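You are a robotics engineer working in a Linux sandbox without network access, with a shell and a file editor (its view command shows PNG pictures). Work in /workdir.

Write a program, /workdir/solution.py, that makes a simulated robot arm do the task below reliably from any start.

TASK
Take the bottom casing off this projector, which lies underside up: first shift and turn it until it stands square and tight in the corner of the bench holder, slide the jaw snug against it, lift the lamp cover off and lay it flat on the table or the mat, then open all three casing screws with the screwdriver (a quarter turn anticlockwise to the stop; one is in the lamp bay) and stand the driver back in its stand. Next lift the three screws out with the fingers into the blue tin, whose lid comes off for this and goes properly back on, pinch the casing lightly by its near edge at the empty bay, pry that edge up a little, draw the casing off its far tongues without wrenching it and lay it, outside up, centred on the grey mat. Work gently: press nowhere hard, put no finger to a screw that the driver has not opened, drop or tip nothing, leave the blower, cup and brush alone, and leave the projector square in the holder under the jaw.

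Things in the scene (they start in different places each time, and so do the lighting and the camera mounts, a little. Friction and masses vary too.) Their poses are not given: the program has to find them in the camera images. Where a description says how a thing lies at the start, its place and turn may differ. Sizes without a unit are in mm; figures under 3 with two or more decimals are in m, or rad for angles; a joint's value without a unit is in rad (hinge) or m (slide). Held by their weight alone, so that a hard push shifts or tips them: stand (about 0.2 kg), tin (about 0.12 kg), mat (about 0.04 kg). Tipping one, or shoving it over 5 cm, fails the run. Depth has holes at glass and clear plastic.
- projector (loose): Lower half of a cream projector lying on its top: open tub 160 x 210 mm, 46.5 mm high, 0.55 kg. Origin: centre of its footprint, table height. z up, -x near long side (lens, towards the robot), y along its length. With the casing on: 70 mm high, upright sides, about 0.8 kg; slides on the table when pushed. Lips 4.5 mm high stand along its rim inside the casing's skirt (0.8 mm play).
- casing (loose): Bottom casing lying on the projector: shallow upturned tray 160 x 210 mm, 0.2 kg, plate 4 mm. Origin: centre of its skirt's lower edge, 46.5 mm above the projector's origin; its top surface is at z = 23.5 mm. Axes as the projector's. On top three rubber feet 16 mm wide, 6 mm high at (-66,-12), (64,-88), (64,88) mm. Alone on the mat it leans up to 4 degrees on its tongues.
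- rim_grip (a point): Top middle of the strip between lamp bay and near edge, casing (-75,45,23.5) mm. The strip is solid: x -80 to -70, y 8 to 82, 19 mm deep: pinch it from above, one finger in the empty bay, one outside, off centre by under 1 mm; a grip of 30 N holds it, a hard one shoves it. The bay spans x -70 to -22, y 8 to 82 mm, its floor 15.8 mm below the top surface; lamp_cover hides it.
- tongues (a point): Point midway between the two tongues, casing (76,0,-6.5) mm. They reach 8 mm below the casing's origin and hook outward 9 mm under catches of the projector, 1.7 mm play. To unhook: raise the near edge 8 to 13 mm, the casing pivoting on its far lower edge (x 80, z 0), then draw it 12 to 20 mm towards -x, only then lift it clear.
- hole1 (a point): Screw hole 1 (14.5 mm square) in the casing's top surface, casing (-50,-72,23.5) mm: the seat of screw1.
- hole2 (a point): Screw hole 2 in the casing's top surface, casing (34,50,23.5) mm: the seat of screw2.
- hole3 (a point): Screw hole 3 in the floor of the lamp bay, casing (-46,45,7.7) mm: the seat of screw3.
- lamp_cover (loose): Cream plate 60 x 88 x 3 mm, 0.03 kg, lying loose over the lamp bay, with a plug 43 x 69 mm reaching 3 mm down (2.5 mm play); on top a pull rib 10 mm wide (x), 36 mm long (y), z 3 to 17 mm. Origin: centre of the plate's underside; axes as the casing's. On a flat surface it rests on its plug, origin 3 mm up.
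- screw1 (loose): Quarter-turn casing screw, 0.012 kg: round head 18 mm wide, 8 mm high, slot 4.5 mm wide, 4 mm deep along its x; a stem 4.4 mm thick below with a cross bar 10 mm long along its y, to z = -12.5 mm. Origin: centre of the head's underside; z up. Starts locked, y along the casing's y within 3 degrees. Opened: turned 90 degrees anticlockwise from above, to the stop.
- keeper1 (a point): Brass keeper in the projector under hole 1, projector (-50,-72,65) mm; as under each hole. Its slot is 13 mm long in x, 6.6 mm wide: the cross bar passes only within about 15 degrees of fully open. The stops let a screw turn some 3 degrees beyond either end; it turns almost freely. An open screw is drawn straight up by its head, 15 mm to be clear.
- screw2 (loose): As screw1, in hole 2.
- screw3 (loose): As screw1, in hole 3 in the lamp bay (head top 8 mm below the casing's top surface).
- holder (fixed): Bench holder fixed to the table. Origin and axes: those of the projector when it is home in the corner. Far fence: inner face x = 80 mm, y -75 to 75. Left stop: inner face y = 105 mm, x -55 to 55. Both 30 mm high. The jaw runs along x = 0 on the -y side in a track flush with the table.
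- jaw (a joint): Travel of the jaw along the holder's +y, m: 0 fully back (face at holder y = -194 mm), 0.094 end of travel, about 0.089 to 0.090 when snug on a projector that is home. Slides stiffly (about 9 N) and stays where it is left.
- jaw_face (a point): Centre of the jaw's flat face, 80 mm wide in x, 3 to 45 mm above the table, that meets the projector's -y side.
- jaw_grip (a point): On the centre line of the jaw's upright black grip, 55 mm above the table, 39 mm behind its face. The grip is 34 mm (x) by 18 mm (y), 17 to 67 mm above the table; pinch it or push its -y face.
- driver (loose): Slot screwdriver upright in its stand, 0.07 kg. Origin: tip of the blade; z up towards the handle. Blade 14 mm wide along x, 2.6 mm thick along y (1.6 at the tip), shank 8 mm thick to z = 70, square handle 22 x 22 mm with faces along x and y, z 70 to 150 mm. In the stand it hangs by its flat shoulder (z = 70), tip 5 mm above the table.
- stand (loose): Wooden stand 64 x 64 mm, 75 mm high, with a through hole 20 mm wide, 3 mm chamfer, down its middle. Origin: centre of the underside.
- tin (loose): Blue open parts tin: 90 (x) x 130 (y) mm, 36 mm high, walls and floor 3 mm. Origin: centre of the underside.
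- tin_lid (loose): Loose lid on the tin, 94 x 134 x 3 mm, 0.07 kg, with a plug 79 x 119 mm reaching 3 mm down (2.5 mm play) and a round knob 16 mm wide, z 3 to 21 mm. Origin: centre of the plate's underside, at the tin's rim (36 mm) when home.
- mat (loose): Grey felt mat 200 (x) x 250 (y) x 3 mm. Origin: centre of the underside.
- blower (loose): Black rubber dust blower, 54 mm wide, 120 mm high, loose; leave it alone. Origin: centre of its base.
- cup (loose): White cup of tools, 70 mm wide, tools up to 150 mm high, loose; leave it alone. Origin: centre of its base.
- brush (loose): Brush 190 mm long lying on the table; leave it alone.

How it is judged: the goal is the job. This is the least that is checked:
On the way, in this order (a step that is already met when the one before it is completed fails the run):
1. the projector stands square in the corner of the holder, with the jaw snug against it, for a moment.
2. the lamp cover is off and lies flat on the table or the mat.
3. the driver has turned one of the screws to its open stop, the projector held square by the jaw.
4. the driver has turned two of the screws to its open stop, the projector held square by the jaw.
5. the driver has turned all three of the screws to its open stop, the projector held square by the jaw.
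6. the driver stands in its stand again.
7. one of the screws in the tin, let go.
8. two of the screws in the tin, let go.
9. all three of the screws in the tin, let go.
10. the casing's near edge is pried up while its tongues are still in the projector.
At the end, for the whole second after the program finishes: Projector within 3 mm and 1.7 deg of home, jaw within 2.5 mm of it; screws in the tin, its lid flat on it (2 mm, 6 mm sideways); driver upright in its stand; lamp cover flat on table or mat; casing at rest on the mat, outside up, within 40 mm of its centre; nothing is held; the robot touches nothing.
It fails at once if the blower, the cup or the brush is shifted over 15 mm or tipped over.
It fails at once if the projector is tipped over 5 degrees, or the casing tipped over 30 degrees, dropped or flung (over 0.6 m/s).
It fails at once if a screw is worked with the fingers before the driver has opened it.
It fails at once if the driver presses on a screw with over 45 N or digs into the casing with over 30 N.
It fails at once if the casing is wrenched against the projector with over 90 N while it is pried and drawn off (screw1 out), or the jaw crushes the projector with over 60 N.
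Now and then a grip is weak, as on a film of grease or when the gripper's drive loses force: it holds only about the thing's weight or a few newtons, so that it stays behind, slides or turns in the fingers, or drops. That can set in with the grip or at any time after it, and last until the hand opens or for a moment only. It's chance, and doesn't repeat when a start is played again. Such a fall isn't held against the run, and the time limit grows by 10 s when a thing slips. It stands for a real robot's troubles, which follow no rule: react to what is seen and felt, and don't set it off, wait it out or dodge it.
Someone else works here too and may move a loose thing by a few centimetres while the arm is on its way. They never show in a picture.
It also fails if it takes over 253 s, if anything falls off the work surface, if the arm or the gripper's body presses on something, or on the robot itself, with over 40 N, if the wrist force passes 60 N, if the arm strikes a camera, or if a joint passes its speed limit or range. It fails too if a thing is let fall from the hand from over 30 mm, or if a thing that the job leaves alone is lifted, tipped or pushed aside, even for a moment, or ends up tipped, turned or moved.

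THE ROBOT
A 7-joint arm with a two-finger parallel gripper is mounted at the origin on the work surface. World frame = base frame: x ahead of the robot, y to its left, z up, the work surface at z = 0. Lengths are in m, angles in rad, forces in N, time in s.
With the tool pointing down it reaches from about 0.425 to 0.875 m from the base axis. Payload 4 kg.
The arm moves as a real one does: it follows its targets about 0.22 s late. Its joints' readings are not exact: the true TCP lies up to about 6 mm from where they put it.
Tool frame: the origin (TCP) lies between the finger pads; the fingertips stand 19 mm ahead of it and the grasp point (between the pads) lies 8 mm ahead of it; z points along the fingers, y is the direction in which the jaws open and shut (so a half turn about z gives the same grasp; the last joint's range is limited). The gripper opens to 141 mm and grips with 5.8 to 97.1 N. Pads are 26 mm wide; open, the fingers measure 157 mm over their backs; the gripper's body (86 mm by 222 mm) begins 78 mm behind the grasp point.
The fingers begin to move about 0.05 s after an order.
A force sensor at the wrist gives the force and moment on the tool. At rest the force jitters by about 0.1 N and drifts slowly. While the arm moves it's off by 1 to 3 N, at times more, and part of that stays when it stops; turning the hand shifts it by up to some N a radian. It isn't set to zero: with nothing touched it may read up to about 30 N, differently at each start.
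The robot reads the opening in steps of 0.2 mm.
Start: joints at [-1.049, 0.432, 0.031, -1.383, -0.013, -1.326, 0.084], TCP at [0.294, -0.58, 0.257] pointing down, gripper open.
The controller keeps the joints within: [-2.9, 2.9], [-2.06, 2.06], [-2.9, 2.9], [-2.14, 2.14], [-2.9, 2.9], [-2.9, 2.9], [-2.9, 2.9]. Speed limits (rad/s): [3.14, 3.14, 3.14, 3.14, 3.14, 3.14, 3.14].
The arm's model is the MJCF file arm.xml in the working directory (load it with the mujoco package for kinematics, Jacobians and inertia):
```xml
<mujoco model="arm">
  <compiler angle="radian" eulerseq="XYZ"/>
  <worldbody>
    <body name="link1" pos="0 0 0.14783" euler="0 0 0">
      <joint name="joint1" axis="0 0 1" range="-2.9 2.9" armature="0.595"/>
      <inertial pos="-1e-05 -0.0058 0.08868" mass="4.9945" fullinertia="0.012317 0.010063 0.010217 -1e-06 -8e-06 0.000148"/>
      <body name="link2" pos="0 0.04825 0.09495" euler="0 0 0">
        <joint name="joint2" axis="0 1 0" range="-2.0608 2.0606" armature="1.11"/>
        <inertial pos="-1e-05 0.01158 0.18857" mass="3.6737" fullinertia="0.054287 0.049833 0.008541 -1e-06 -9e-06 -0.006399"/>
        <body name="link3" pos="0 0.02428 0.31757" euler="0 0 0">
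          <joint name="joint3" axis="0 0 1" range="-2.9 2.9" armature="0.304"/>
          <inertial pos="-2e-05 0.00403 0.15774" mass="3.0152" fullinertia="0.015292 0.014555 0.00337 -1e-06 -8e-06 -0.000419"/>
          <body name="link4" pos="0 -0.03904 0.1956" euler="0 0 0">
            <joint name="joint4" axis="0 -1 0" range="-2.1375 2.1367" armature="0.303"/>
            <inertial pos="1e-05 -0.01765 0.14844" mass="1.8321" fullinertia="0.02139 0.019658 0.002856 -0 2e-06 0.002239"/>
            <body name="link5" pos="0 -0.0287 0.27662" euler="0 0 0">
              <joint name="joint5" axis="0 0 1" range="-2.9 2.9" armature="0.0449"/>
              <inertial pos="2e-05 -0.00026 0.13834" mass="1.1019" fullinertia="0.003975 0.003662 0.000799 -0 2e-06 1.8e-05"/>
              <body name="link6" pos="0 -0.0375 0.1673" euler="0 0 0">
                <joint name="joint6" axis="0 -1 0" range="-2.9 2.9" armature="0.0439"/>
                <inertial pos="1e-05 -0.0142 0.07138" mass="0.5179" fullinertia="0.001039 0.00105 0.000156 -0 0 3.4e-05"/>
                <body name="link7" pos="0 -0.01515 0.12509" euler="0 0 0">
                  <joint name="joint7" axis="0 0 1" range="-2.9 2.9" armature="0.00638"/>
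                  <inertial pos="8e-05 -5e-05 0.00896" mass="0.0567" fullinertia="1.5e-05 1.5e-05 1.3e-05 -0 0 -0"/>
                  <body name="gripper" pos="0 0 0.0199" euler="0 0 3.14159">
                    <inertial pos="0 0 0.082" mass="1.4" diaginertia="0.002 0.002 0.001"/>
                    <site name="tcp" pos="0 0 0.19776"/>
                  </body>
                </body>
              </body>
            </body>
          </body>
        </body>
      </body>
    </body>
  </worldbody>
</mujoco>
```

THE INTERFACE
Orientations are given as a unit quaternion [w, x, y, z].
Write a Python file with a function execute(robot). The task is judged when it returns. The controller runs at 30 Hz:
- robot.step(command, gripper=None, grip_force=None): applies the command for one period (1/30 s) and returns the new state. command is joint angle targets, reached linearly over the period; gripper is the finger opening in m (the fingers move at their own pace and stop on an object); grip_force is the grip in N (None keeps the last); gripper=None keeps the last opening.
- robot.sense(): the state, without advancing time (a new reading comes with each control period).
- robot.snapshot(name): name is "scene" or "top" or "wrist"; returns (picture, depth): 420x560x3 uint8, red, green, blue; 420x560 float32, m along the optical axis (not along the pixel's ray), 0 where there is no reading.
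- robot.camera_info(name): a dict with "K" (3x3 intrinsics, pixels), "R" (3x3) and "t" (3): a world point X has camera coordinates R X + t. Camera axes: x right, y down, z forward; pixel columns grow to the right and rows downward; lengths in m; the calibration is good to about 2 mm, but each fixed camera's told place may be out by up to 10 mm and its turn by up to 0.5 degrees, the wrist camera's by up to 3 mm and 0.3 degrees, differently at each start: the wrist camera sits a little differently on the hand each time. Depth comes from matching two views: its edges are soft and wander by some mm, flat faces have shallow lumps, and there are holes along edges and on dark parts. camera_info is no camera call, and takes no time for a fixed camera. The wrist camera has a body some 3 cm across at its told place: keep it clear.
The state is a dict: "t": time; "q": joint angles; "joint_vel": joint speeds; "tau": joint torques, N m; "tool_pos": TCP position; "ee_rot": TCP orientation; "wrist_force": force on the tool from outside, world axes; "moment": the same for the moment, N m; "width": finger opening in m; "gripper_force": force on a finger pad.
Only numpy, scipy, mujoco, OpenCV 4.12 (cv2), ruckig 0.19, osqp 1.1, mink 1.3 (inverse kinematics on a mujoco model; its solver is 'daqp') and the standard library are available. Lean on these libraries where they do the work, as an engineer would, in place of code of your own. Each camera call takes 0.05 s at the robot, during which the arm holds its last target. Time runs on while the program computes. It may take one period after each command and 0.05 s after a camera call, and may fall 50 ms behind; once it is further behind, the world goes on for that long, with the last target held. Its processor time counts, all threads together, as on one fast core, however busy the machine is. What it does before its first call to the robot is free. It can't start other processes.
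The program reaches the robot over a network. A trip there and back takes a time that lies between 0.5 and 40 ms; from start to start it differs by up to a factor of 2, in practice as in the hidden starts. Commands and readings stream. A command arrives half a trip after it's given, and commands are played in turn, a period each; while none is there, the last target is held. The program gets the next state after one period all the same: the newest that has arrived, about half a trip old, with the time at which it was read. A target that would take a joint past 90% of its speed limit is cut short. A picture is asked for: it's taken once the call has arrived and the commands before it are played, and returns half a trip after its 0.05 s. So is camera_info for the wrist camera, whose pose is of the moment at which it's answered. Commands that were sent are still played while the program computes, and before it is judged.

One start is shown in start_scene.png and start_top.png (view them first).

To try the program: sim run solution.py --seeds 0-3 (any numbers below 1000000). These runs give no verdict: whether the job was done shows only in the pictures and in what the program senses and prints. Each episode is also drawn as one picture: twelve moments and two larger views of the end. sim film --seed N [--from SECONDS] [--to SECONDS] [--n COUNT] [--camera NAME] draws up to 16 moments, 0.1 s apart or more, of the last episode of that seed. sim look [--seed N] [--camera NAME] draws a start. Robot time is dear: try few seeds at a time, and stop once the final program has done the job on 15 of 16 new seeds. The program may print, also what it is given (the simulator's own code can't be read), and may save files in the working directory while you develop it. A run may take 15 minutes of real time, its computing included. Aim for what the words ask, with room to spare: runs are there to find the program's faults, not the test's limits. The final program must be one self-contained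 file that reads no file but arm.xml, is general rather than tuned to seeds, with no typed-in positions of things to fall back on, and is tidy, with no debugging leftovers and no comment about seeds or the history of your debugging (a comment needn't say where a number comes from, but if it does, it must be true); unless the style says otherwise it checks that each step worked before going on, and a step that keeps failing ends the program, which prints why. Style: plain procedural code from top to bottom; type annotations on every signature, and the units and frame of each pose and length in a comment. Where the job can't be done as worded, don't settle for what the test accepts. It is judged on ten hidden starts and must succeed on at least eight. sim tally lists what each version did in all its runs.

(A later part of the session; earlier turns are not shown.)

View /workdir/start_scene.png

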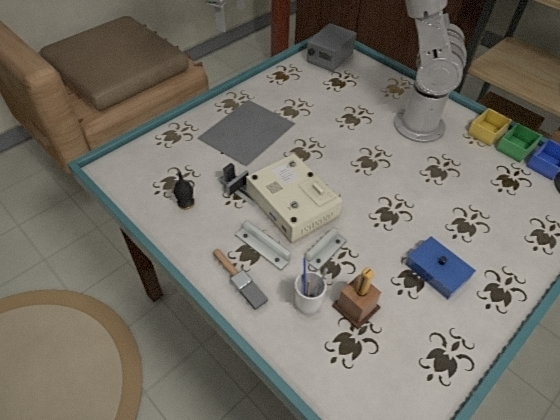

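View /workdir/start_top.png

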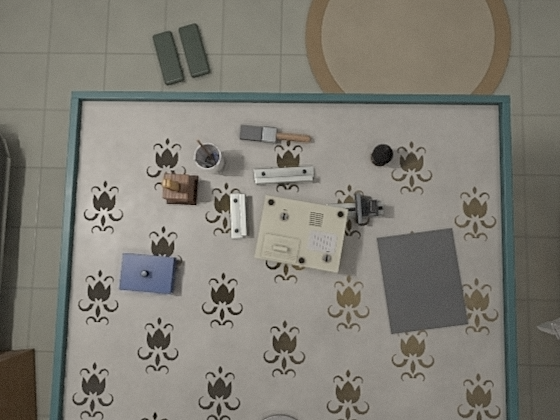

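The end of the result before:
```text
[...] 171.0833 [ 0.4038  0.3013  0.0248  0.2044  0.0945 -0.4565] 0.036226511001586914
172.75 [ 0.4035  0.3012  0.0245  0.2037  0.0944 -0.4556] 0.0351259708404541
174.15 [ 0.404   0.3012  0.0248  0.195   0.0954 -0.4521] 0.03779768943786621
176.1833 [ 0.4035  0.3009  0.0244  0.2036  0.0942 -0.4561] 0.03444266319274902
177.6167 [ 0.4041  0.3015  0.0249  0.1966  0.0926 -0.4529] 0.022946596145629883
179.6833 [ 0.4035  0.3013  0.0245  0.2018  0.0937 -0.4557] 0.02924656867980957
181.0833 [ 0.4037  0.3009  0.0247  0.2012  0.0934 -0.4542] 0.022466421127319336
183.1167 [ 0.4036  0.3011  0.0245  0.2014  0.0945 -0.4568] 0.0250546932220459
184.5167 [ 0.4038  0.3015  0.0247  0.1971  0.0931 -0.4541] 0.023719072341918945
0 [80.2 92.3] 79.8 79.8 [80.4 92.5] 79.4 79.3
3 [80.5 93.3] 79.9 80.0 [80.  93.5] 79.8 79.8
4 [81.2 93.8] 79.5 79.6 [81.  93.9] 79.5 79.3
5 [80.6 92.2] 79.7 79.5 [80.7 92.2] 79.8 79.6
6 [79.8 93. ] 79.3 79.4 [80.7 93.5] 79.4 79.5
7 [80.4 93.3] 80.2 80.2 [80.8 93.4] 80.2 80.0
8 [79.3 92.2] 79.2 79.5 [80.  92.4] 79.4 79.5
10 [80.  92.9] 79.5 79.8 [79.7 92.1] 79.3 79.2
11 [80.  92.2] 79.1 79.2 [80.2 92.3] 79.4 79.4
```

```bash
cd /workdir; wc -l solution.py; sed -n 1,420p solution.py
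```

```bash
cd /workdir; sed -n '/^# -* steps/,$p' solution.py
```

```text
1509 solution.py
"""Take the bottom casing off a projector.

Lengths are in m, angles in rad, forces in N, times in s.

A pose is an array [x, y, z, yaw, tilt_x, tilt_y] in the world (robot base) frame: a turn by yaw
about z, then a tilt by the rotation vector (tilt_x, tilt_y, 0). Things have the frames of the
task's description. The hand frame has its origin midway between the fingertips, z towards the
wrist, x towards the wrist camera and y along the jaws' travel.
"""
from collections import deque
from collections.abc import Callable
from contextlib import suppress
from dataclasses import dataclass, field
from typing import Any

import cv2
import mink
import mujoco
import numpy as np
import ruckig
from scipy.optimize import least_squares
from scipy.spatial import KDTree
from scipy.spatial.transform import Rotation

Array = np.ndarray

# The robot.
PERIOD = 1 / 30  # s
TIP_TO_TCP = 0.019  # m along the hand's z
TIP_TO_WRIST = 0.362  # m along the hand's z, to the axis of joint 6
SHOULDER_HEIGHT = 0.243  # m, world z of the axis of joint 2
LEAST_SPAN = 0.480  # m from shoulder to wrist with the elbow nearly folded
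HAND_TO_TOOL = Rotation.from_euler("x", np.pi)
PAD_HALF_WIDTH = 0.013  # m along the hand's x
FULL_OPENING = 0.140  # m
BODY = (-0.043, 0.043, -0.111, 0.111, 0.089)  # m, hand frame: x range, y range, lowest z
FAST, CARRY, BRISK, SLOW, CREEP = 0.45, 0.25, 0.12, 0.04, 0.010  # m/s
BUMP = 20.0  # N, a change of wrist force that halts a free move
QUARTER = np.pi / 2
TRIES = 5
STICTION = np.array([0.0, 0.003, 0.0, 0.003, 0.0, 0.0011, 0.0])  # rad of lead that overcomes a joint's friction
SERVO_MEMORY = 0.22  # s in which a joint's servo takes that friction over

# The casing; m, casing frame unless noted.
CASING_Z = 0.0465  # world z of the casing's origin on the projector
CASING_TOP = 0.0235
FEET = np.array([[-0.066, -0.012], [0.064, -0.088], [0.064, 0.088]])
FOOT_RISE = 0.0043  # middle of a foot's black part above the top surface
SEATS = np.array([[-0.050, -0.072, 0.0235], [0.034, 0.050, 0.0235], [-0.046, 0.045, 0.0077]])
COVER_TOP = (-0.046, 0.045, 0.0265)
RIM_GRIP = (-0.075, 0.045, 0.0235)
RIM_DEPTH = 0.0135  # of the fingertips below the top when they pinch the rim
FAR_EDGE = (0.080, 0.0, 0.0)
DRAW = 0.014  # towards -x, off the tongues
PRY_ANGLE = 0.068  # rad about the far edge, which raises the near edge 11 mm
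SCREW_AREA = 2.3e-4  # m^2 that a lying screw covers
HEAD_HEIGHT, SLOT_DEPTH = 0.008, 0.004  # m, of a screw

# The driver; m above its tip.
DRIVER_TOP, DRIVER_GRIP, DRIVER_SHOULDER = 0.150, 0.082, 0.070

# Boxes round things that stand on the table: m, own frame, x, y and height.
PROJECTOR_BOX = (0.160, 0.210, 0.088)
TIN_BOX = (0.094, 0.134, 0.057)
STAND_BOX = (0.080, 0.080, 0.075)
HANDLE_BOX = (0.044, 0.044, 0.155)
TIN_PLACES = ((0.015, -0.028), (0.015, 0.028), (-0.015, 0.0))  # m, tin frame: where the screws go
LID_CARGO = (-0.07, 0.07, -0.08, 0.08, -0.009)  # m, hand frame: x range, y range, lowest z


class Fault(Exception):
    """A step did not have the effect that it should."""


@dataclass
class Arm:
    """The robot, its inverse kinematics and its wrist camera's calibration."""

    robot: Any
    joints: mink.Configuration
    tasks: list[mink.Task]
    limits: list[mink.Limit]
    state: dict[str, Any]
    target: Array  # commanded hand pose
    lens: Array  # wrist camera's intrinsics, pixels
    eye: Array  # wrist camera's place, m, hand frame
    gaze: Array  # rotation matrix from camera axes to hand axes
    holding: bool = False
    lost_at: Array | None = None  # hand pose at which the last held thing left the fingers
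    heading: Array = field(default_factory=lambda: np.zeros(7))  # -1 to 1, the way each joint last turned
    taken_up: Array = field(default_factory=lambda: np.zeros(7))  # the part of it that the servo has learnt
    loads: deque = field(default_factory=lambda: deque(maxlen=4))  # latest wrist forces and moments


@dataclass
class View:
    """One picture, with its depth turned into points. All in m, world frame."""

    rgb: Array
    points: Array  # per pixel, NaN where there is no reading
    height: Array  # per pixel above the table, NaN without a reading and on the hand
    lens: Array
    eye: Array
    gaze: Array  # rotation matrix from camera axes to world axes
    hand: Array  # pose of the hand


@dataclass
class Bench:
    """What is known of the scene."""

    table: Array  # points of bare table, m, world x and y
    poses: dict[str, Array] = field(default_factory=dict)  # last seen pose of each thing
    solids: dict[str, Array] = field(default_factory=dict)  # top points of obstacles, m, world
    top_error: Array = field(default_factory=lambda: np.zeros(6))  # pose seen from the top less the true one
    stored: list[int] = field(default_factory=list)  # screws that lie in the tin


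# ------------------------------------------------------------------------------------ geometry

def pose_of(x: float, y: float, z: float, yaw: float = 0.0) -> Array:
    """An upright pose."""
    return np.array([x, y, z, yaw, 0.0, 0.0])


def upright(pose: Array) -> Array:
    return pose_of(*pose[:4])


def rotation(pose: Array) -> Rotation:
    return Rotation.from_rotvec([pose[4], pose[5], 0.0]) * Rotation.from_rotvec([0.0, 0.0, pose[3]])


def nearest_turn(angle: float, wanted: float, symmetry: float = 2 * np.pi) -> float:
    """The angle, give or take multiples of symmetry, that is closest to the wanted one."""
    return angle - symmetry * round((angle - wanted) / symmetry)


def tilt_of(axis: Array) -> Array:
    """The tilt (tilt_x, tilt_y) that takes the world's z to the given world direction."""
    lean = np.hypot(axis[0], axis[1])
    return np.array([-axis[1], axis[0]]) * np.arctan2(lean, axis[2]) / max(lean, 1e-12)


def to_pose(place: Array, turn: Rotation, yaw_near: float) -> Array:
    """The pose with this world place and rotation whose yaw is closest to yaw_near."""
    tilt = tilt_of(turn.as_matrix()[:, 2])
    yaw = (Rotation.from_rotvec([*tilt, 0.0]).inv() * turn).as_rotvec()[2]
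    return np.array([*place, nearest_turn(yaw, yaw_near), *tilt])


def at(frame: Array, x: float = 0.0, y: float = 0.0, z: float = 0.0, turn: float = 0.0) -> Array:
    """The pose at (x, y, z) of a frame, turned about the frame's z."""
    return frame + np.array([*rotation(frame).apply([x, y, z]), turn, 0.0, 0.0])


def raised(pose: Array, rise: float) -> Array:
    """The pose moved along the world's z."""
    return pose + pose_of(0.0, 0.0, rise)


def local(frame: Array, points: Array) -> Array:
    """World points in a frame's own coordinates."""
    return (points - frame[:3]) @ rotation(frame).as_matrix()


def apart(one: Array, other: Array) -> float:
    """Horizontal distance between two poses or world points."""
    return float(np.linalg.norm(one[:2] - other[:2]))


def swung(pose: Array, pivot: Array, angle: float) -> Array:
    """The pose swung about the y axis of the pivot frame."""
    swing = Rotation.from_rotvec(rotation(pivot).apply([0.0, angle, 0.0]))
    return to_pose(pivot[:3] + swing.apply(pose[:3] - pivot[:3]), swing * rotation(pose), pose[3])


def hand_for(thing: Array, grip: Array) -> Array:
    """The hand pose that brings a thing to a pose; grip is the thing's pose in the hand frame."""
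    turn = rotation(thing) * rotation(grip).inv()
    return to_pose(thing[:3] - turn.apply(grip[:3]), turn, thing[3] - grip[3])


def between(start: Array, goal: Array, share: float) -> Array:
    """The pose a share of the way along a straight line, kept off the ring too near the base."""
    pose = start + share * (goal - start)
    least = min(np.linalg.norm(start[:2]), np.linalg.norm(goal[:2]), 0.47)
    pose[:2] *= max(1.0, least / np.linalg.norm(pose[:2]))
    return pose


def require(condition: bool, complaint: str) -> None:
    if not condition:
        raise Fault(complaint)


# -------------------------------------------------------------------------------------- motion

def hand_pose(state: dict[str, Any], yaw_near: float) -> Array:
    turn = Rotation.from_quat(state["ee_rot"], scalar_first=True) * HAND_TO_TOOL
    return to_pose(state["tool_pos"] - turn.apply([0.0, 0.0, TIP_TO_TCP]), turn, yaw_near)


def measured(arm: Arm) -> Array:
    """Where the joints' readings put the hand."""
    return hand_pose(arm.state, arm.target[3])


def connect(robot: Any) -> Arm:
    model = mujoco.MjModel.from_xml_path("arm.xml")
    joints = mink.Configuration(model)
    follow = mink.FrameTask("tcp", "site", position_cost=1.0, orientation_cost=0.5)
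    elbow_up = mink.PostureTask(model, cost=np.array([0, 0, 0.05, 0, 0, 0, 0]))
    limits = [mink.ConfigurationLimit(model, min_distance_from_limits=0.015)]
    camera, state = robot.camera_info("wrist"), robot.sense()
    joints.update(state["q"])
    elbow_up.set_target(state["q"])
    hand = hand_pose(state, 0.0)
    eye = local(hand, -camera["R"].T @ camera["t"])
    gaze = rotation(hand).as_matrix().T @ camera["R"].T
    return Arm(robot, joints, [follow, elbow_up], limits, state, hand, np.array(camera["K"]), eye, gaze)


def step(arm: Arm, pose: Array, opening: float | None = None, grip: float | None = None) -> None:
    """Command a hand pose for one period.

    A joint that reverses sticks for a while, which bends the hand's path, so it gets a brief lead.
    """
    before = arm.joints.q.copy()
    turn = rotation(pose)
    tcp = pose[:3] + turn.apply([0.0, 0.0, TIP_TO_TCP])
    tool = mink.SO3.from_matrix((turn * HAND_TO_TOOL).as_matrix())
    arm.tasks[0].set_target(mink.SE3.from_rotation_and_translation(tool, tcp))
    for _ in range(2):
        change = mink.solve_ik(arm.joints, arm.tasks, 1.0, "daqp", 1e-9, limits=arm.limits)
        arm.joints.integrate_inplace(change, 1.0)
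    arm.target = pose.copy()
    arm.heading = np.clip(arm.heading + (arm.joints.q - before) / 0.0005, -1.0, 1.0)
    lead = STICTION * (arm.heading - arm.taken_up)
    arm.taken_up += (arm.heading - arm.taken_up) * PERIOD / SERVO_MEMORY
    arm.state = arm.robot.step(arm.joints.q + lead, opening, grip)
    arm.loads.append(np.r_[arm.state["wrist_force"], arm.state["moment"]])
    if arm.holding and arm.state["width"] < 0.002:
        arm.holding, arm.lost_at = False, measured(arm)


def pause(arm: Arm, seconds: float) -> None:
    for _ in range(round(seconds / PERIOD)):
        step(arm, arm.target)


def load(arm: Arm) -> Array:
    """Wrist force (N) and moment (N m) in world axes, smoothed and not set to zero."""
    return np.mean(arm.loads, axis=0)


def arrived(arm: Arm, tolerance: float) -> bool:
    lag = measured(arm) - arm.target
    return max(np.linalg.norm(lag[:3]), 0.1 * np.linalg.norm(lag[3:])) < tolerance


def settle(arm: Arm, tolerance: float = 0.0005) -> None:
    """Wait for the arm to catch up with its target and for its base joint to stop swinging."""
    for _ in range(40):
        step(arm, arm.target)
        if arrived(arm, tolerance) and abs(arm.state["joint_vel"][0]) < 16 * tolerance:
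            return


def move(arm: Arm, goal: Array, speed: float, halt: Callable[[], bool]) -> bool:
    """Move the hand to the goal; True if halted, in which case it stays where it has got to."""
    start, way = arm.target, goal - arm.target
    distance = np.linalg.norm(way[:3])
    length = max(distance, 0.2 * abs(way[3]) + 0.4 * distance, 0.6 * np.linalg.norm(way[4:]), 1e-6)
    request, profile = ruckig.InputParameter(1), ruckig.Trajectory(1)
    request.current_position, request.target_position = [0.0], [length]
    request.max_velocity, request.max_acceleration, request.max_jerk = [speed], [1.4], [16.0]
    ruckig.Ruckig(1).calculate(request, profile)
    for time in np.arange(PERIOD, profile.duration + PERIOD, PERIOD):
        step(arm, between(start, goal, profile.at_time(min(time, profile.duration))[0][0] / length))
        if halt():
            step(arm, np.where(np.arange(6) < 4, measured(arm), arm.target))
            return True
    return False


def go(arm: Arm, goal: Array, speed: float = FAST, limit: float = BUMP) -> None:
    """Move the hand along a way on which it should meet nothing and lose nothing."""
    require(arm.lost_at is None, "it slipped out of the fingers")
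    before = arm.state["wrist_force"]
    bumped = move(arm, goal, min(speed, CARRY) if arm.holding else speed,
                  lambda: np.linalg.norm(arm.state["wrist_force"] - before) > limit)
    require(not bumped, "the hand met something on its way")
    require(arm.lost_at is None, "it slipped out of the fingers")


def press(arm: Arm, force: float, *legs: tuple[Array, float]) -> bool:
    """Move through legs (hand pose, speed) until the hand is resisted with the force; True if it was."""
    rest, way = load(arm), (legs[-1][0] - arm.target)[:3]

    def resisted() -> bool:
        return (rest[:3] - arm.state["wrist_force"]) @ way > force * np.linalg.norm(way)

    if any(move(arm, goal, speed, resisted) for goal, speed in legs):
        return True
    for _ in range(12):
        if move(arm, *legs[-1], resisted):
            return True
        if arrived(arm, 0.001):
            break
    return False


def set_fingers(arm: Arm, opening: float, wait: bool = False) -> None:
    arm.holding = False
    step(arm, arm.target, opening)
    for _ in range(40 * wait):
        if abs(arm.state["width"] - opening) < 0.003:
            return
        step(arm, arm.target)


def pinch(arm: Arm, widths: tuple[float, float], grip: float) -> None:
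    """Close the fingers on a thing within the range of widths, giving way to where it stands."""
    settle(arm)
    rest, opening = load(arm), arm.state["width"]
    step(arm, arm.target, 0.0, grip)
    readings = deque([np.inf] * 4, maxlen=4)
    for count in range(45):
        step(arm, arm.target)
        readings.append(arm.state["width"])
        if count > 7 and max(readings) - min(readings) < 0.0003:
            break
    if not widths[0] < arm.state["width"] < widths[1]:
        set_fingers(arm, opening, wait=True)
        raise Fault("the fingers missed their hold")
    arm.holding, arm.lost_at = True, None
    for _ in range(20):
        sideways = rotation(arm.target).inv().apply(arm.state["wrist_force"] - rest[:3])[1]
        if abs(sideways) < 1.5:
            break
        step(arm, at(arm.target, y=np.clip(sideways, -8.0, 8.0) * 1.5e-5))


def reach_for(arm: Arm, grasp: Array, opening: float, clear: float) -> None:
    """Bring the open fingers round a thing, along their length from a clear distance before it."""
    set_fingers(arm, opening)
    go(arm, at(grasp, z=clear))
    set_fingers(arm, opening, wait=True)
    settle(arm, 0.004)
    go(arm, grasp, BRISK, 8.0)


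def set_down(arm: Arm, pose: Array) -> None:
    """Lower what is held until it rests, which is expected with the hand at the pose."""
    if arm.target[2] > pose[2] + 0.025 or apart(arm.target, pose) > 0.0005:
        go(arm, raised(pose, 0.020))
    settle(arm, 0.002)
    press(arm, 3.0, (raised(pose, 0.002), SLOW), (raised(pose, -0.006), CREEP))


def let_go(arm: Arm, opening: float, rise: float) -> None:
    """Open the fingers and draw them back along their own length."""
    set_fingers(arm, opening, wait=True)
    go(arm, at(arm.target, z=rise))


# ----------------------------------------------------------------------------------- clearance

def note(bench: Bench, name: str, pose: Array, size: tuple[float, float, float]) -> None:
    """Remember a thing's pose, and count it as an obstacle: a box of that size on the table."""
    xs, ys = (np.linspace(-side / 2, side / 2, int(side / 0.01) + 2) for side in size[:2])
    grid = np.array([(x, y, size[2]) for x in xs for y in ys])
    bench.poses[name] = pose
    bench.solids[name] = Rotation.from_rotvec([0.0, 0.0, pose[3]]).apply(grid) + [*pose[:2], 0.0]


def gaps(points: Array, pose: Array, box: tuple[float, ...]) -> Array:
    """Horizontal distance of world points from a box (x range, y range) in the pose's frame."""
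    inside = local(pose_of(*pose[:4]), points)[:, :2]
    beyond = np.maximum(np.array([box[0], box[2]]) - inside, inside - np.array([box[1], box[3]]))
    return np.linalg.norm(np.maximum(beyond, 0.0), axis=1)


def travel(arm: Arm, bench: Bench, goal: Array, cargo: tuple[float, ...] | None = None) -> None:
    """Go to the goal, no higher than it takes to pass over everything.

    cargo is the box round what is held: m, hand frame, x range, y range and lowest z.
    """
    points = np.vstack(list(bench.solids.values()))
    reach = arm.state["width"] / 2 + 0.012
    fingers = (-PAD_HALF_WIDTH, PAD_HALF_WIDTH, -reach, reach, 0.0)
    points = points[np.linalg.norm(points[:, :2] - (arm.target + goal)[:2] / 2, axis=1)
                    < apart(arm.target, goal) / 2 + 0.25]
    cruise = 0.0
    for share in np.linspace(0.0, 1.0, 12):
        pose = between(arm.target, goal, share)
        for box in filter(None, (BODY, fingers, cargo)):
            under = points[gaps(points, pose, box) < 0.025, 2]
            cruise = max(cruise, under.max(initial=0.0) - box[4] + 0.012)
    if cruise > arm.target[2]:
        go(arm, raised(arm.target, cruise - arm.target[2]))
    go(arm, raised(goal, max(cruise - goal[2], 0.0)))
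    if cruise > goal[2]:
        go(arm, goal)


def body_room(bench: Bench, pose: Array) -> float:
    """Horizontal room round the gripper's body with the hand at the pose, up to 0.03 m."""
    points = np.vstack(list(bench.solids.values()))
    return gaps(points[points[:, 2] > pose[2] + BODY[4] - 0.01], pose, BODY).min(initial=0.03)


def roomiest(bench: Bench, pose: Array) -> Array:
    """The hand pose, turned as little as it takes to leave room round the gripper's body."""
    options = [at(pose, turn=turn) for turn in np.radians([0, 10, -10, 20, -20, 30, -30])]
    return max(options, key=lambda option: body_room(bench, option))


def free_spot(bench: Bench, near: Array, radius: float) -> Array:
```

```text
# --------------------------------------------------------------------------------------- steps

def sight(arm: Arm, bench: Bench, guess: Array, viewpoint: Callable[[Array], Array],
          find: Callable[[View, Array], Array], cargo: tuple[float, ...] | None = None) -> Array:
    """Pose of a thing seen from close by; if it is not where it was, follow it from higher up."""
    rise = 0.0
    for _ in range(5):
        travel(arm, bench, raised(viewpoint(guess), rise), cargo)
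        try:
            found = find(look(arm), guess)
        except Fault:
            if rise > 0.0:
                raise
            rise = 0.11
            if not arm.holding:
                set_fingers(arm, FULL_OPENING)
            continue
        if rise == 0.0 and apart(found, guess) < 0.02:
            return found
        guess, rise = found, 0.0
    raise Fault("it cannot be seen from close by")


def search(arm: Arm, bench: Bench, places: list[Array], find: Callable[[View], Array]) -> Array:
    """Pose of a fallen thing, looked for from high over each of the places in turn."""
    set_fingers(arm, FULL_OPENING)
    for turn in (0.0, QUARTER):
        for place in places:
            travel(arm, bench, pose_of(*place[:2], 0.22, turn))
            with suppress(Fault):
                return find(look(arm))
    raise Fault("what fell is not to be seen")


def note_loose_things(view: View, bench: Bench) -> None:
    """Note the mat, the closed tin and the driver's stand where a top view shows them."""
    with suppress(Fault):
        note(bench, "mat", find_mat(view) - bench.top_error, (0.200, 0.250, 0.003))
    with suppress(Fault):
        lid = find_face(view, blue(view) & (view.height > 0.025), (0.094, 0.134), 0.02, "tin")
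        note(bench, "tin", lid - bench.top_error, TIN_BOX)
    for handle in blobs(orange(view) & (abs(view.height - 0.145) < 0.025), least=15)[:1]:
        top = pose_of(*np.median(view.points[handle], axis=0)) - bench.top_error
        note(bench, "stand", top, STAND_BOX)
        note(bench, "handle", top, HANDLE_BOX)


def survey(arm: Arm) -> Bench:
    """Find everything roughly with the top camera."""
    view = look_down(arm)
    height = np.where(within(view, np.zeros(2), 0.25), np.nan, view.height)
    bench = Bench(view.points[::4, ::4][abs(height[::4, ::4]) < 0.004][:, :2])
    top = find_face(view, abs(height - 0.075) < 0.02, (0.160, 0.210), 0.025, "projector")
    bench.poses["first seen"] = top
    note(bench, "projector", raised(top, -CASING_TOP), PROJECTOR_BOX)
    note_loose_things(view, bench)
    for name in ("mat", "tin", "stand"):
        require(name in bench.poses, f"the {name} is not to be seen")
    rest = view.points[(height > 0.010) & (height < 0.2)][::2]
    known = np.vstack([bench.solids[name] for name in ("projector", "tin", "stand")])
    rest = rest[KDTree(known[:, :2]).query(rest[:, :2])[0] > 0.015]
    rest[rest[:, 2] > 0.085, 2] = 0.150  # thin tips of tall things escape the depth picture
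    bench.solids["rest"] = rest
    return bench


def calibrate(arm: Arm, bench: Bench) -> None:
    """Find how the wrist camera really sits on the hand.

    A point that seems to move when the hand turns half round shows the camera's sideways error,
    at two distances also its squint. The feet's spacing gives the focal length, a touch the height.
    """
    def see_foot(view: View, foot: Array) -> Array:
        feet = [point for point in find_feet(view) if apart(point, foot) < 0.015]
        require(len(feet) == 1, "the projector moved during the calibration")
        return feet[0]

    set_fingers(arm, FULL_OPENING)
    travel(arm, bench, at(bench.poses["projector"], z=0.20, turn=-QUARTER))
    casing = upright(find_casing(look(arm), bench.poses["projector"][3]))
    if apart(casing, bench.poses["first seen"]) < 0.016:  # more than that, and it has been moved
        bench.top_error[:2] = (bench.poses["first seen"] - casing)[:2]
    note(bench, "projector", casing, PROJECTOR_BOX)
    foot = at(casing, *FEET[2], CASING_TOP)
    set_fingers(arm, 0.07)
    views = []
    for rise, turn in ((0.14, -QUARTER), (0.035, -QUARTER), (0.035, QUARTER), (0.14, QUARTER)):
        go(arm, at(foot, z=rise, turn=turn))
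        views.append(look(arm))
        if len(views) == 3:
            seen_z = see_foot(views[2], foot)[2] - FOOT_RISE
            go(arm, raised(arm.target, seen_z + 0.006 - arm.target[2]), BRISK)
            settle(arm, 0.001)
            require(press(arm, 2.5, (raised(arm.target, -0.014), CREEP)), "the fingers did not find the casing's top")
            too_high = seen_z - measured(arm)[2]
    errors = np.array([(local(one.hand, see_foot(one, foot)) + local(other.hand, see_foot(other, foot))) / 2
                       for one, other in ((views[0], views[3]), (views[1], views[2]))])
    require(np.linalg.norm(errors[:, :2], axis=1).max() < 0.008, "the projector moved during the calibration")
    slope = (errors[0] - errors[1]) / (errors[0] - errors[1])[2]
    squint = Rotation.from_rotvec([slope[1], -slope[0], 0.0])
    arm.eye = squint.apply(arm.eye - errors[1]) + [0.0, 0.0, errors[1, 2] - too_high]
    arm.gaze = squint.as_matrix() @ arm.gaze
    set_fingers(arm, FULL_OPENING)
    go(arm, at(casing, z=0.21))
    model, seen = match_feet(look(arm), casing[3])
    zoom = np.linalg.norm(seen[:, :2].std(axis=0)) / np.linalg.norm(model.std(axis=0))
    arm.lens = arm.lens @ np.diag([zoom, zoom, 1.0])
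    print("calib", errors * 1e3, too_high, zoom, len(model))


def leaning(pose: Array) -> Array:
    """The hand pose, with the wrist leant outwards if the elbow cannot fold far enough for it."""
    radius = np.linalg.norm(pose[:2])
    least = np.sqrt(max(LEAST_SPAN**2 - (pose[2] + TIP_TO_WRIST - SHOULDER_HEIGHT) ** 2, 0.0))
    lean = max(least - radius, 0.0) / TIP_TO_WRIST
    return np.array([*pose[:4], -pose[1] / radius * lean, pose[0] / radius * lean])


def shove(arm: Arm, bench: Bench, start: Array, end: Array, force: float) -> bool:
    """Come down at the start and push with the fingers' edges; True if it stopped at the end."""
    travel(arm, bench, leaning(raised(start, 0.10 - start[2])))
    settle(arm, 0.004)
    go(arm, leaning(start), BRISK, 8.0)
    settle(arm, 0.003)
    stopped = press(arm, force, (leaning(at(end, x=-0.002)), 0.055), (leaning(at(end, x=0.030)), 0.016))
    miss = local(end, measured(arm)[:3])[0]
    print("shove", stopped, miss * 1e3)
    go(arm, at(arm.target, x=-0.008), BRISK, 40.0)
    go(arm, leaning(raised(arm.target, 0.10 - arm.target[2])), FAST, 40.0)
    return stopped and abs(miss) < 0.004


def seat_projector(arm: Arm, bench: Bench) -> None:
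    """Push the projector against the fence, then along it against the stop, until it is home."""
    set_fingers(arm, FULL_OPENING)
    travel(arm, bench, at(bench.poses["projector"], 0.04, 0.04, 0.23))
    view = look(arm)
    holder, lookout = find_holder(view), arm.target
    bench.poses["holder"] = holder
    for _ in range(4):
        casing = upright(find_casing(view, holder[3]))
        note(bench, "projector", casing, PROJECTOR_BOX)
        x, y, _ = local(holder, casing[:3])
        skew = casing[3] - holder[3]
        print("seat", x * 1e3, y * 1e3, np.degrees(skew))
        to_fence, to_stop = x < -0.0013 or abs(skew) > 0.012, y < -0.0013
        if not to_fence and not to_stop:
            return
        if to_fence:
            behind = x - 0.080 / np.cos(skew) - 0.080 * abs(np.tan(skew)) - PAD_HALF_WIDTH - 0.008
            shove(arm, bench, at(holder, behind, y, 0.035), at(holder, -0.080 - PAD_HALF_WIDTH, y, 0.035), 12.0)
            note(bench, "projector", at(holder, y=y, z=CASING_Z), PROJECTOR_BOX)
        if to_stop:
            behind = y - 0.105 - 0.06 * abs(skew) - PAD_HALF_WIDTH - 0.008
            set_fingers(arm, 0.104)
            shove(arm, bench, at(holder, -0.001, behind, 0.035, QUARTER),
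                  at(holder, 0.0, -0.105 - PAD_HALF_WIDTH, 0.035, QUARTER), 12.0)
        set_fingers(arm, FULL_OPENING)
        go(arm, lookout)
        view = look(arm)
    raise Fault("the projector will not go into the corner")


def close_jaw(arm: Arm, bench: Bench) -> None:
    """Push the jaw by the back of its grip, 48 mm behind its face, until it meets the projector."""
    holder = bench.poses["holder"]
    back = 0.048 + PAD_HALF_WIDTH
    snug = at(holder, 0.0, -0.105 - back, 0.045, QUARTER)
    set_fingers(arm, 0.004)
    require(shove(arm, bench, at(holder, 0.0, -0.194 - back - 0.008, 0.045, QUARTER), snug, 20.0),
            "the jaw did not come to a stop at the projector")
    bench.poses["cover"] = at(bench.poses["projector"], *COVER_TOP)


def last_known(arm: Arm, bench: Bench, name: str) -> Array:
    """Where to look for a thing: where it left the fingers, if it did, or else where it lay."""
    if arm.lost_at is not None:
        bench.poses[name], arm.lost_at = pose_of(*arm.lost_at[:3], bench.poses[name][3]), None
    return bench.poses[name]


def sight_cover(arm: Arm, bench: Bench) -> Array:
    set_fingers(arm, 0.07)
    cover = sight(arm, bench, last_known(arm, bench, "cover"),
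                  lambda guess: at(upright(guess), z=0.055, turn=QUARTER), find_cover)
    bench.poses["cover"] = cover
    return cover


def remove_cover(arm: Arm, bench: Bench) -> None:
    """Lift the lamp cover by its rib and lay it on bare table."""
    if not arm.holding:
        grasp = at(sight_cover(arm, bench), z=0.002, turn=QUARTER)
        note_loose_things(look_down(arm), bench)
        reach_for(arm, grasp, 0.035, 0.02)
        pinch(arm, (0.007, 0.013), 25.0)
        go(arm, raised(arm.target, 0.018), BRISK)
    spot = free_spot(bench, arm.target, 0.054)
    travel(arm, bench, raised(spot, 0.028), (-0.044, 0.044, -0.030, 0.030, -0.008))
    bench.poses["cover"] = at(spot, z=0.006, turn=-QUARTER)
    set_down(arm, raised(spot, 0.008))
    let_go(arm, 0.035, 0.03)
    cover = sight_cover(arm, bench)
    print("cover", cover)
    note(bench, "cover", cover, (0.060, 0.088, 0.020))
    require(np.linalg.norm(cover[4:]) < 0.025 and cover[2] < 0.015, "the lamp cover does not lie flat")
    bench.poses["lid"] = bench.poses["tin"]


def sight_driver(arm: Arm, bench: Bench) -> Array:
    """Pose of the top of the driver in its stand, which is noted as an obstacle."""
    set_fingers(arm, 0.06)
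    top = sight(arm, bench, bench.poses["stand"], lambda guess: pose_of(*guess[:2], 0.19, guess[3]),
                lambda view, _: find_driver(view))
    note(bench, "stand", top, STAND_BOX)
    note(bench, "handle", top, HANDLE_BOX)
    return top


def driver_box(grip: Array) -> tuple[float, ...]:
    """The box round the held driver: m, hand frame, x range, y range and lowest z."""
    return min(grip[0], 0.0) - 0.011, max(grip[0], 0.0) + 0.011, -0.011, 0.011, grip[2] - 0.004


def sits_right(grip: Array) -> bool:
    """Whether the driver's pose in the hand frame is the one it was taken up with."""
    return abs(grip[0]) < 0.0035 and abs(grip[2] + DRIVER_GRIP) < 0.004 and abs(grip[5]) < 0.025


def lower_into_stand(arm: Arm, stand: Array, grip: Array) -> None:
    """Feel for the hole in the stand's top (a pose) with the driver's tip, lower it in and let go."""
    home = hand_for(raised(stand, -DRIVER_SHOULDER), grip)
    if arm.target[2] > home[2] + DRIVER_SHOULDER:
        for x, y in 0.005 * np.array([(0, 0), (1, 0), (-1, 0), (0, 1), (0, -1), (1, 1), (-1, -1), (1, -1), (-1, 1)]):
            home = hand_for(at(stand, x, y, -DRIVER_SHOULDER), grip)
            go(arm, raised(home, DRIVER_SHOULDER + 0.008))
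            settle(arm, 0.001)
            if not press(arm, 3.0, (raised(home, DRIVER_SHOULDER - 0.012), 0.025)):
                break
            go(arm, raised(home, DRIVER_SHOULDER + 0.008), BRISK)
        else:
            raise Fault("the blade does not find the stand's hole")
    set_down(arm, home)
    let_go(arm, 0.045, 0.09)


def gather_driver(arm: Arm, bench: Bench) -> None:
    """Take the fallen driver up from above, turn the hand level and put it into its stand."""
    set_fingers(arm, FULL_OPENING)
    stand = sight(arm, bench, bench.poses["stand"], lambda guess: pose_of(*guess[:2], 0.17),
                  lambda view, _: find_stand(view))
    note(bench, "stand", stand, STAND_BOX)
    bench.solids.pop("handle", None)
    handle = search(arm, bench, [bench.poses["driver"], stand, bench.poses["projector"]],
                    lambda view: find_fallen_driver(view, stand))
    handle = sight(arm, bench, handle, lambda guess: pose_of(*guess[:2], guess[2] + 0.12, 0.0),
                   lambda view, _: find_fallen_driver(view, stand))
    bench.poses["driver"] = handle
    bearing = np.arctan2(handle[1], handle[0])
    yaw = np.clip(nearest_turn(handle[3], bearing), bearing - 2.75, bearing + 2.75)
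    slope = np.arcsin(rotation(handle).as_matrix()[2, 0])
    grasp = pose_of(*handle[:2], handle[2] - 0.008, yaw)
    set_fingers(arm, 0.04)
    travel(arm, bench, raised(grasp, 0.03))
    set_fingers(arm, 0.04, wait=True)
    settle(arm, 0.001)
    press(arm, 4.0, (grasp, 0.03))
    pinch(arm, (0.019, 0.028), 45.0)
    grip = np.array([-0.110 * np.cos(slope), 0.0, handle[2] - measured(arm)[2] - 0.110 * np.sin(slope),
                     0.0, 0.0, QUARTER - slope])
    go(arm, raised(arm.target, 0.03), BRISK)
    if slope < -0.1:  # held like this, standing it up would take the wrist down to the table
        spot = free_spot(bench, arm.target, 0.11)
        spot[3] = np.arctan2(spot[1], spot[0]) + QUARTER
        lying = hand_for(swung(at(spot, -0.110, 0.0, 0.011), at(spot, -0.110, 0.0, 0.011), QUARTER), grip)
        travel(arm, bench, raised(lying, 0.03), (-0.11, 0.04, -0.011, 0.011, -0.03))
        set_down(arm, lying)
        bench.poses["driver"] = spot
        let_go(arm, 0.04, 0.05)
        raise Fault("the driver lay with its blade up, and now lies flat")

    def room(yaw: float) -> float:
        points = np.vstack([points for name, points in bench.solids.items() if name != "stand"])
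        wrist = at(pose_of(*stand[:3], yaw), x=-TIP_TO_WRIST)
        clear = gaps(points[points[:, 2] > 0.06], pose_of(*stand[:3], yaw), (-0.42, 0.0, -0.115, 0.115))
        return clear.min(initial=0.04) - 0.2 * abs(np.linalg.norm(wrist[:2]) - 0.74)

    stand[3] = max(np.arctan2(stand[1], stand[0]) + np.radians(np.arange(-120, 121, 10)), key=room)
    above = hand_for(raised(stand, 0.03), grip)
    go(arm, raised(arm.target, 0.27 - arm.target[2]))
    go(arm, pose_of(*above[:2], 0.27, above[3]))
    go(arm, raised(above, 0.27 - above[2]))
    lower_into_stand(arm, stand, grip)
    go(arm, raised(arm.target, 0.27 - arm.target[2]))
    go(arm, pose_of(*stand[:2], 0.27, stand[3]))
    bench.poses["stand"][3] = 0.0


def driver_in_stand(arm: Arm, bench: Bench) -> Array:
    """Pose of the top of the driver in its stand, where it is first put if it has fallen."""
    bench.poses.setdefault("driver", bench.poses["stand"])
    last_known(arm, bench, "driver")
    with suppress(Fault):
< truncated lines 304-331 >
...SK)
    press(arm, 2.0, (raised(arm.target, -0.006), CREEP))
    set_fingers(arm, 0.030, wait=True)
    go(arm, raised(rest, DRIVER_GRIP), BRISK)
    pinch(arm, (0.019, 0.025), 45.0)
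    bench.poses["grip"] = pose_of(0.0, 0.0, -DRIVER_GRIP)
    go(arm, raised(arm.target, 0.02), BRISK)
    raise Fault("the driver slid in the fingers")


def is_open(screw: Array, seat: Array) -> bool:
    return abs(nearest_turn(screw[3] - seat[3] - QUARTER, 0.0, np.pi)) < 0.14


def turn_screw(arm: Arm, bench: Bench, screw: Array, seat: Array) -> None:
    """Put the blade into the slot of a screw (the pose of its top) and turn it to the stop."""
    grip = upright(bench.poses["grip"])
    slot = pose_of(*screw[:2], screw[2] - SLOT_DEPTH, nearest_turn(screw[3], seat[3] + 0.7, np.pi))
    for sideways in (0.0, 0.0012, -0.0012):
        home = hand_for(at(slot, y=sideways), grip)
        go(arm, raised(home, SLOT_DEPTH + 0.003), BRISK)
        settle(arm, 0.0004)
        press(arm, 2.0, (raised(home, -0.004), CREEP))
        print("depth", (measured(arm) - home)[2] * 1e3)
        if measured(arm)[2] < home[2] + 0.002:
            break
        go(arm, raised(home, SLOT_DEPTH + 0.003), BRISK)
    else:
        raise Fault("the blade does not find the slot")
    tip = at(raised(arm.target, 0.0004), *grip[:3])
    # The blade has some 15 degrees of play in the slot, so the screw meets its stop at about 108.
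    rest = load(arm)
    move(arm, hand_for(pose_of(*tip[:3], seat[3] + np.radians(114)), grip), 0.27, lambda: rest[5] - load(arm)[5] > 0.25)
    settle(arm, 0.002)
    go(arm, at(arm.target, turn=-0.2))
    go(arm, raised(arm.target, 0.006), SLOW)
    go(arm, raised(arm.target, 0.010))
    check_driver(arm, bench, look(arm), pose_of(*tip[:3], arm.target[3]))


def open_screws(arm: Arm, bench: Bench, shut: list[int]) -> None:
    """Turn the shut screws with the driver, striking each off the list once it is seen open."""
    if arm.holding:
        bench.poses["grip"] = find_driver_grip(look(arm))
    else:
        take_driver(arm, bench)
    seats = [at(bench.poses["projector"], *seat) for seat in SEATS]
    for _ in range(2 * len(shut) + 1):
        index = shut[0]
        beside = at(seats[index], x=-0.016)
        grip = bench.poses["grip"]
        travel(arm, bench, hand_for(raised(beside, HEAD_HEIGHT + 0.014), grip), driver_box(grip))
        view = look(arm)
        check_driver(arm, bench, view, beside)
        screws = {}
        for other in list(shut):
            with suppress(Fault):
                screws[other] = find_screw(view, seats[other])
                if is_open(screws[other], seats[other]):
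                    shut.remove(other)
        require(index in screws, "a screw is not to be seen")
        if index in shut:
            turn_screw(arm, bench, screws[index], seats[index])
            shut.append(shut.pop(0))
        if not shut:
            return
    raise Fault("a screw will not open")


def return_driver(arm: Arm, bench: Bench) -> None:
    """Stand the driver back in its stand."""
    if arm.holding:
        grip, yaw = find_driver_grip(look(arm)), bench.poses["stand"][3]
        stand = sight(arm, bench, bench.poses["stand"],
                      lambda guess: hand_for(at(pose_of(*guess[:2], 0.092, yaw), x=-0.045), grip),
                      lambda view, _: find_stand(view), driver_box(grip))
        stand[3] = yaw
        note(bench, "stand", stand, STAND_BOX)
        grip = find_driver_grip(look(arm))
        travel(arm, bench, hand_for(raised(stand, 0.016), grip), driver_box(grip))
        lower_into_stand(arm, stand, grip)
    driver_in_stand(arm, bench)


def sight_lid(arm: Arm, bench: Bench) -> Array:
    set_fingers(arm, 0.11)
    lid = sight(arm, bench, last_known(arm, bench, "lid"), lambda guess: raised(upright(guess), 0.09), find_lid)
    bench.poses["lid"] = lid
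    return lid


def take_lid(arm: Arm, bench: Bench, lid: Array) -> None:
    """Lift the lid, seen at a pose, by its knob."""
    grasp = roomiest(bench, at(lid, z=0.003))
    reach_for(arm, grasp, 0.04, 0.022)
    pinch(arm, (0.013, 0.019), 35.0)
    bench.poses["grip"] = pose_of(0.0, 0.0, -0.003, lid[3] - grasp[3])
    bench.solids.pop("lid", None)
    go(arm, raised(arm.target, 0.008), SLOW)
    go(arm, raised(arm.target, 0.012))


def remove_lid(arm: Arm, bench: Bench) -> None:
    """Take the lid off the tin and lay it on bare table."""
    if not arm.holding:
        lid = sight_lid(arm, bench)
        if lid[2] > 0.03 and np.linalg.norm(lid[4:]) < 0.02 and apart(lid, bench.poses["tin"]) < 0.07:
            note(bench, "tin", lid, (*TIN_BOX[:2], 0.036))
        take_lid(arm, bench, lid)
    spot = free_spot(bench, arm.target, 0.082)
    travel(arm, bench, raised(spot, 0.029), LID_CARGO)
    set_down(arm, raised(spot, 0.009))
    note(bench, "lid", at(spot, z=0.006, turn=bench.poses["grip"][3]), (*TIN_BOX[:2], 0.024))
    require(measured(arm)[2] < 0.018, "the lid did not reach the table")
    let_go(arm, 0.036, 0.03)


def draw_screw(arm: Arm, screw: Array, seat: Array) -> None:
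    """Draw an opened screw (the pose of its top) out by its head, easing it along its keeper."""
    skew = nearest_turn(screw[3] - seat[3] - QUARTER, 0.0, np.pi)
    grasp = pose_of(*screw[:2], screw[2] - HEAD_HEIGHT + 0.001, seat[3] + skew)
    go(arm, grasp, BRISK, 8.0)
    pinch(arm, (0.013, 0.020), 25.0)
    grasp = at(arm.target, turn=-skew)
    for along in (0.0, 0.0013, -0.0013, 0.0026, -0.0026):
        if along != 0.0 or abs(skew) > 0.06:
            go(arm, at(grasp, x=along), SLOW)
            settle(arm)
        if not press(arm, 5.0, (at(grasp, x=along, z=0.017), 0.03)):
            require(arm.holding, "the screw slipped out of the fingers")
            return
        print("caught", along, measured(arm)[2] - grasp[2])
    go(arm, grasp, SLOW)
    let_go(arm, 0.036, 0.02)
    raise Fault("the screw is caught in its keeper")


def gather_screw(arm: Arm, bench: Bench, index: int) -> None:
    """Look for a screw that has fallen, and take it up unless it has fallen into the tin."""
    casing, tin = bench.poses["projector"], bench.poses["tin"]
    fixtures = [at(casing, *foot) for foot in FEET] + [bench.poses["lid"]]
    fixtures += [at(casing, *SEATS[other]) for other in range(3) if other != index and other not in bench.stored]

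    def find_stray(view: View, near: Array) -> Array:
        with suppress(Fault):
            if count_screws(view, find_tin(view, tin)) > len(bench.stored):
                return tin
        strays = [screw for screw in find_loose_screws(view, bench)
                  if min(apart(screw, fixture) for fixture in fixtures) > 0.012
                  and gaps(screw[None, :3], tin, (-0.045, 0.045, -0.065, 0.065))[0] > 0.0]
        require(len(strays) > 0, "the fallen screw is not to be seen")
        return min(strays, key=lambda screw: apart(screw, near))

    fell = bench.poses["screw"]
    screw = search(arm, bench, [fell, tin, (tin + casing) / 2, casing], lambda view: find_stray(view, fell))
    if screw is tin:
        return
    set_fingers(arm, 0.06)
    screw = sight(arm, bench, screw, lambda guess: pose_of(*guess[:2], guess[2] + 0.06, guess[3]), find_stray)
    bench.poses["screw"] = screw
    set_fingers(arm, 0.032, wait=True)
    go(arm, raised(screw, 0.03))
    settle(arm, 0.001)
    press(arm, 4.0, (raised(screw, 0.0015), 0.025))
    pinch(arm, (0.004, 0.026), 25.0)
    go(arm, raised(arm.target, 0.02), BRISK)


def store_screw(arm: Arm, bench: Bench, index: int) -> None:
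    """Bring one screw into the tin, from its seat or from wherever it has fallen."""
    seat = at(bench.poses["projector"], *SEATS[index])
    bench.poses.setdefault("screw", seat)
    if not arm.holding and apart(last_known(arm, bench, "screw"), seat) < 0.015:
        set_fingers(arm, 0.036)
        travel(arm, bench, raised(seat, 0.035))
        screw = None
        with suppress(Fault):
            screw = find_screw(look(arm), seat)
        if screw is not None:
            print("pick", index, local(seat, screw[:3]) * 1e3, np.degrees(screw[3] - seat[3]))
            draw_screw(arm, screw, seat)
    if not arm.holding:
        gather_screw(arm, bench, index)
    if arm.holding:
        tin = sight(arm, bench, bench.poses["tin"], lambda guess: at(pose_of(*guess[:2], 0.10, guess[3]), x=-0.01),
                    find_tin, (-0.012, 0.012, -0.012, 0.012, -0.014))
        note(bench, "tin", tin, (*TIN_BOX[:2], 0.036))
        spot = roomiest(bench, at(tin, *TIN_PLACES[len(bench.stored)], -0.033 + 0.0135))
        go(arm, raised(spot, 0.045))
        set_down(arm, spot)
        require(arm.holding, "the screw slipped out of the fingers")
        require(measured(arm)[2] < tin[2] - 0.005, "the screw did not get down into the tin")
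        let_go(arm, 0.027, 0.04)
    bench.stored.append(index)
    del bench.poses["screw"]


def replace_lid(arm: Arm, bench: Bench) -> None:
    """Put the lid back on the tin, its plug inside the rim."""
    if not arm.holding:
        take_lid(arm, bench, sight_lid(arm, bench))
    grip = bench.poses["grip"]
    tin = sight(arm, bench, bench.poses["tin"],
                lambda guess: hand_for(at(pose_of(*guess[:2], 0.11, guess[3]), x=-0.075), grip), find_tin, LID_CARGO)
    print("tin", tin - bench.poses["tin"])
    note(bench, "tin", tin, (*TIN_BOX[:2], 0.036))
    home = hand_for(raised(tin, 0.003), grip)
    go(arm, raised(home, 0.02))
    settle(arm, 0.001)
    set_down(arm, home)
    print("lid on", (measured(arm) - home)[2])
    bench.poses["lid"] = raised(tin, 0.003)
    let_go(arm, 0.04, 0.03)
    lid = sight_lid(arm, bench)
    print("lid", local(tin, lid[:3]) * 1e3, np.degrees(lid[3:] - tin[3:]))
    require(apart(lid, tin) < 0.005 and abs(lid[2] - tin[2] - 0.003) < 0.0013
            and np.linalg.norm(lid[4:]) < 0.018, "the lid is not properly on")
    note(bench, "tin", tin, TIN_BOX)


def rim_hand(casing: Array) -> Array:
    """The hand pose that pinches the rim of the casing at a pose."""
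    return at(casing, *RIM_GRIP[:2], RIM_GRIP[2] - RIM_DEPTH, QUARTER)


def sight_casing(arm: Arm, bench: Bench) -> Array:
    set_fingers(arm, FULL_OPENING)
    if arm.lost_at is not None:
        bench.poses["casing"], arm.lost_at = at(upright(arm.lost_at), -0.045, -0.075, turn=-QUARTER), None
    casing = sight(arm, bench, bench.poses["casing"],
                   lambda guess: at(upright(guess), -0.01, 0.0, 0.20, QUARTER),
                   lambda view, guess: find_casing(view, guess[3]))
    bench.poses["casing"] = casing
    return casing


def pinch_rim(arm: Arm, casing: Array) -> Array:
    """Pinch the rim of the casing seen at a pose; returns its pose as the fingers find it."""
    set_fingers(arm, 0.06)
    go(arm, at(casing, RIM_GRIP[0], -0.02, RIM_GRIP[2] + 0.04, QUARTER))
    foot = at(casing, *FEET[0], CASING_TOP + FOOT_RISE)
    shifts = [seen - foot[:3] for seen in find_feet(look(arm)) if apart(seen, foot) < 0.005]
    require(len(shifts) == 1, "the casing is not where it was")
    print("shift", shifts[0] * 1e3)
    casing = casing + pose_of(*shifts[0])
    reach_for(arm, rim_hand(casing), 0.028, 0.026)
    pinch(arm, (0.007, 0.013), 30.0)
    return casing + arm.target - rim_hand(casing)


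def check_casing(arm: Arm, back: Array) -> None:
    """If the casing has sunk in the fingers, lower it towards a hand pose and let go."""
    sag = find_casing_sag(look(arm))
    print("sag", sag * 1e3)
    if arm.holding and abs(sag[0]) < 0.003 and abs(sag).max() < 0.012:
        return
    if arm.holding:
        press(arm, 6.0, (back, 0.025))
    let_go(arm, 0.028, 0.04)
    raise Fault("the casing slid in the fingers")


def remove_casing(arm: Arm, bench: Bench) -> None:
    """Pry the casing's near edge up, draw it off its tongues and lay it on the mat."""
    home = bench.poses["projector"]
    bench.poses.setdefault("casing", home)
    if not arm.holding:
        casing = sight_casing(arm, bench)
        drawn = -local(home, casing[:3])[0]
        print("casing", local(home, casing[:3]) * 1e3, np.degrees(casing[3:] - home[3:]))
        casing = pinch_rim(arm, upright(casing) if np.linalg.norm(casing[4:]) < 0.015 else casing)
        if apart(casing, home) < 0.013:
            far_edge = upright(at(casing, *FAR_EDGE))
            pried = swung(at(far_edge, x=-FAR_EDGE[0]), far_edge, PRY_ANGLE)
            go(arm, rim_hand(pried), 0.025, 25.0)
            check_casing(arm, rim_hand(casing))
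            casing = pried + at(far_edge, x=drawn - DRAW) - far_edge
            go(arm, rim_hand(casing), 0.02, 25.0)
            settle(arm, 0.001)
            bench.poses["casing"] = casing
        go(arm, raised(arm.target, 0.024), SLOW, 15.0)
        check_casing(arm, rim_hand(casing))
    note(bench, "projector", home, (*PROJECTOR_BOX[:2], 0.060))
    with suppress(Fault):
        bench.poses["mat"] = find_mat(look_down(arm)) - bench.top_error
    mat = bench.poses["mat"]
    mat = pose_of(*mat[:3], nearest_turn(mat[3], np.arctan2(mat[1], mat[0]), np.pi))
    rests = swung(raised(mat, 0.008), at(mat, x=0.080), -0.05)
    travel(arm, bench, raised(rim_hand(rests), 0.025), (-0.150, 0.060, -0.155, 0.005, -0.025))
    set_down(arm, rim_hand(rests))
    print("casing down", (measured(arm) - rim_hand(rests))[2])
    bench.poses["casing"] = rests
    let_go(arm, 0.028, 0.04)
    set_fingers(arm, FULL_OPENING)
    go(arm, at(mat, 0.0, -0.01, 0.29, QUARTER))
    view = look(arm)
    casing = bench.poses["casing"] = find_casing(view, mat[3])
    with suppress(Fault):
        mat = bench.poses["mat"] = find_mat(view)
        print("mat seen")
    print("casing", casing - mat)
    require(apart(casing, mat) < 0.02 and casing[2] < mat[2] + 0.012, "the casing does not lie centred on the mat")


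def attempt(arm: Arm, bench: Bench, job: Callable[..., None], *details: Any) -> None:
    """Do a job, starting it again from what is then seen whenever it goes wrong."""
    for _ in range(TRIES):
        try:
            job(arm, bench, *details)
            arm.lost_at = None
            return
        except Fault as fault:
            print(f"{job.__name__}: {fault}")
        if not arm.holding:
            move(arm, raised(arm.target, 0.04), BRISK, lambda: False)
    raise Fault(f"{job.__name__} failed {TRIES} times")


def execute(robot: Any) -> None:
    arm = connect(robot)
    try:
        bench = survey(arm)
        attempt(arm, bench, calibrate)
        attempt(arm, bench, seat_projector)
        attempt(arm, bench, close_jaw)
        attempt(arm, bench, remove_cover)
        attempt(arm, bench, open_screws, [1, 2, 0])
        attempt(arm, bench, return_driver)
        attempt(arm, bench, remove_lid)
        for index in (1, 2, 0):
            attempt(arm, bench, store_screw, index)
        attempt(arm, bench, replace_lid)
        attempt(arm, bench, remove_casing)
    except Fault as fault:
        print(f"Stopped: {fault}.")
    else:
        print("Done: the casing lies on the mat.")
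```

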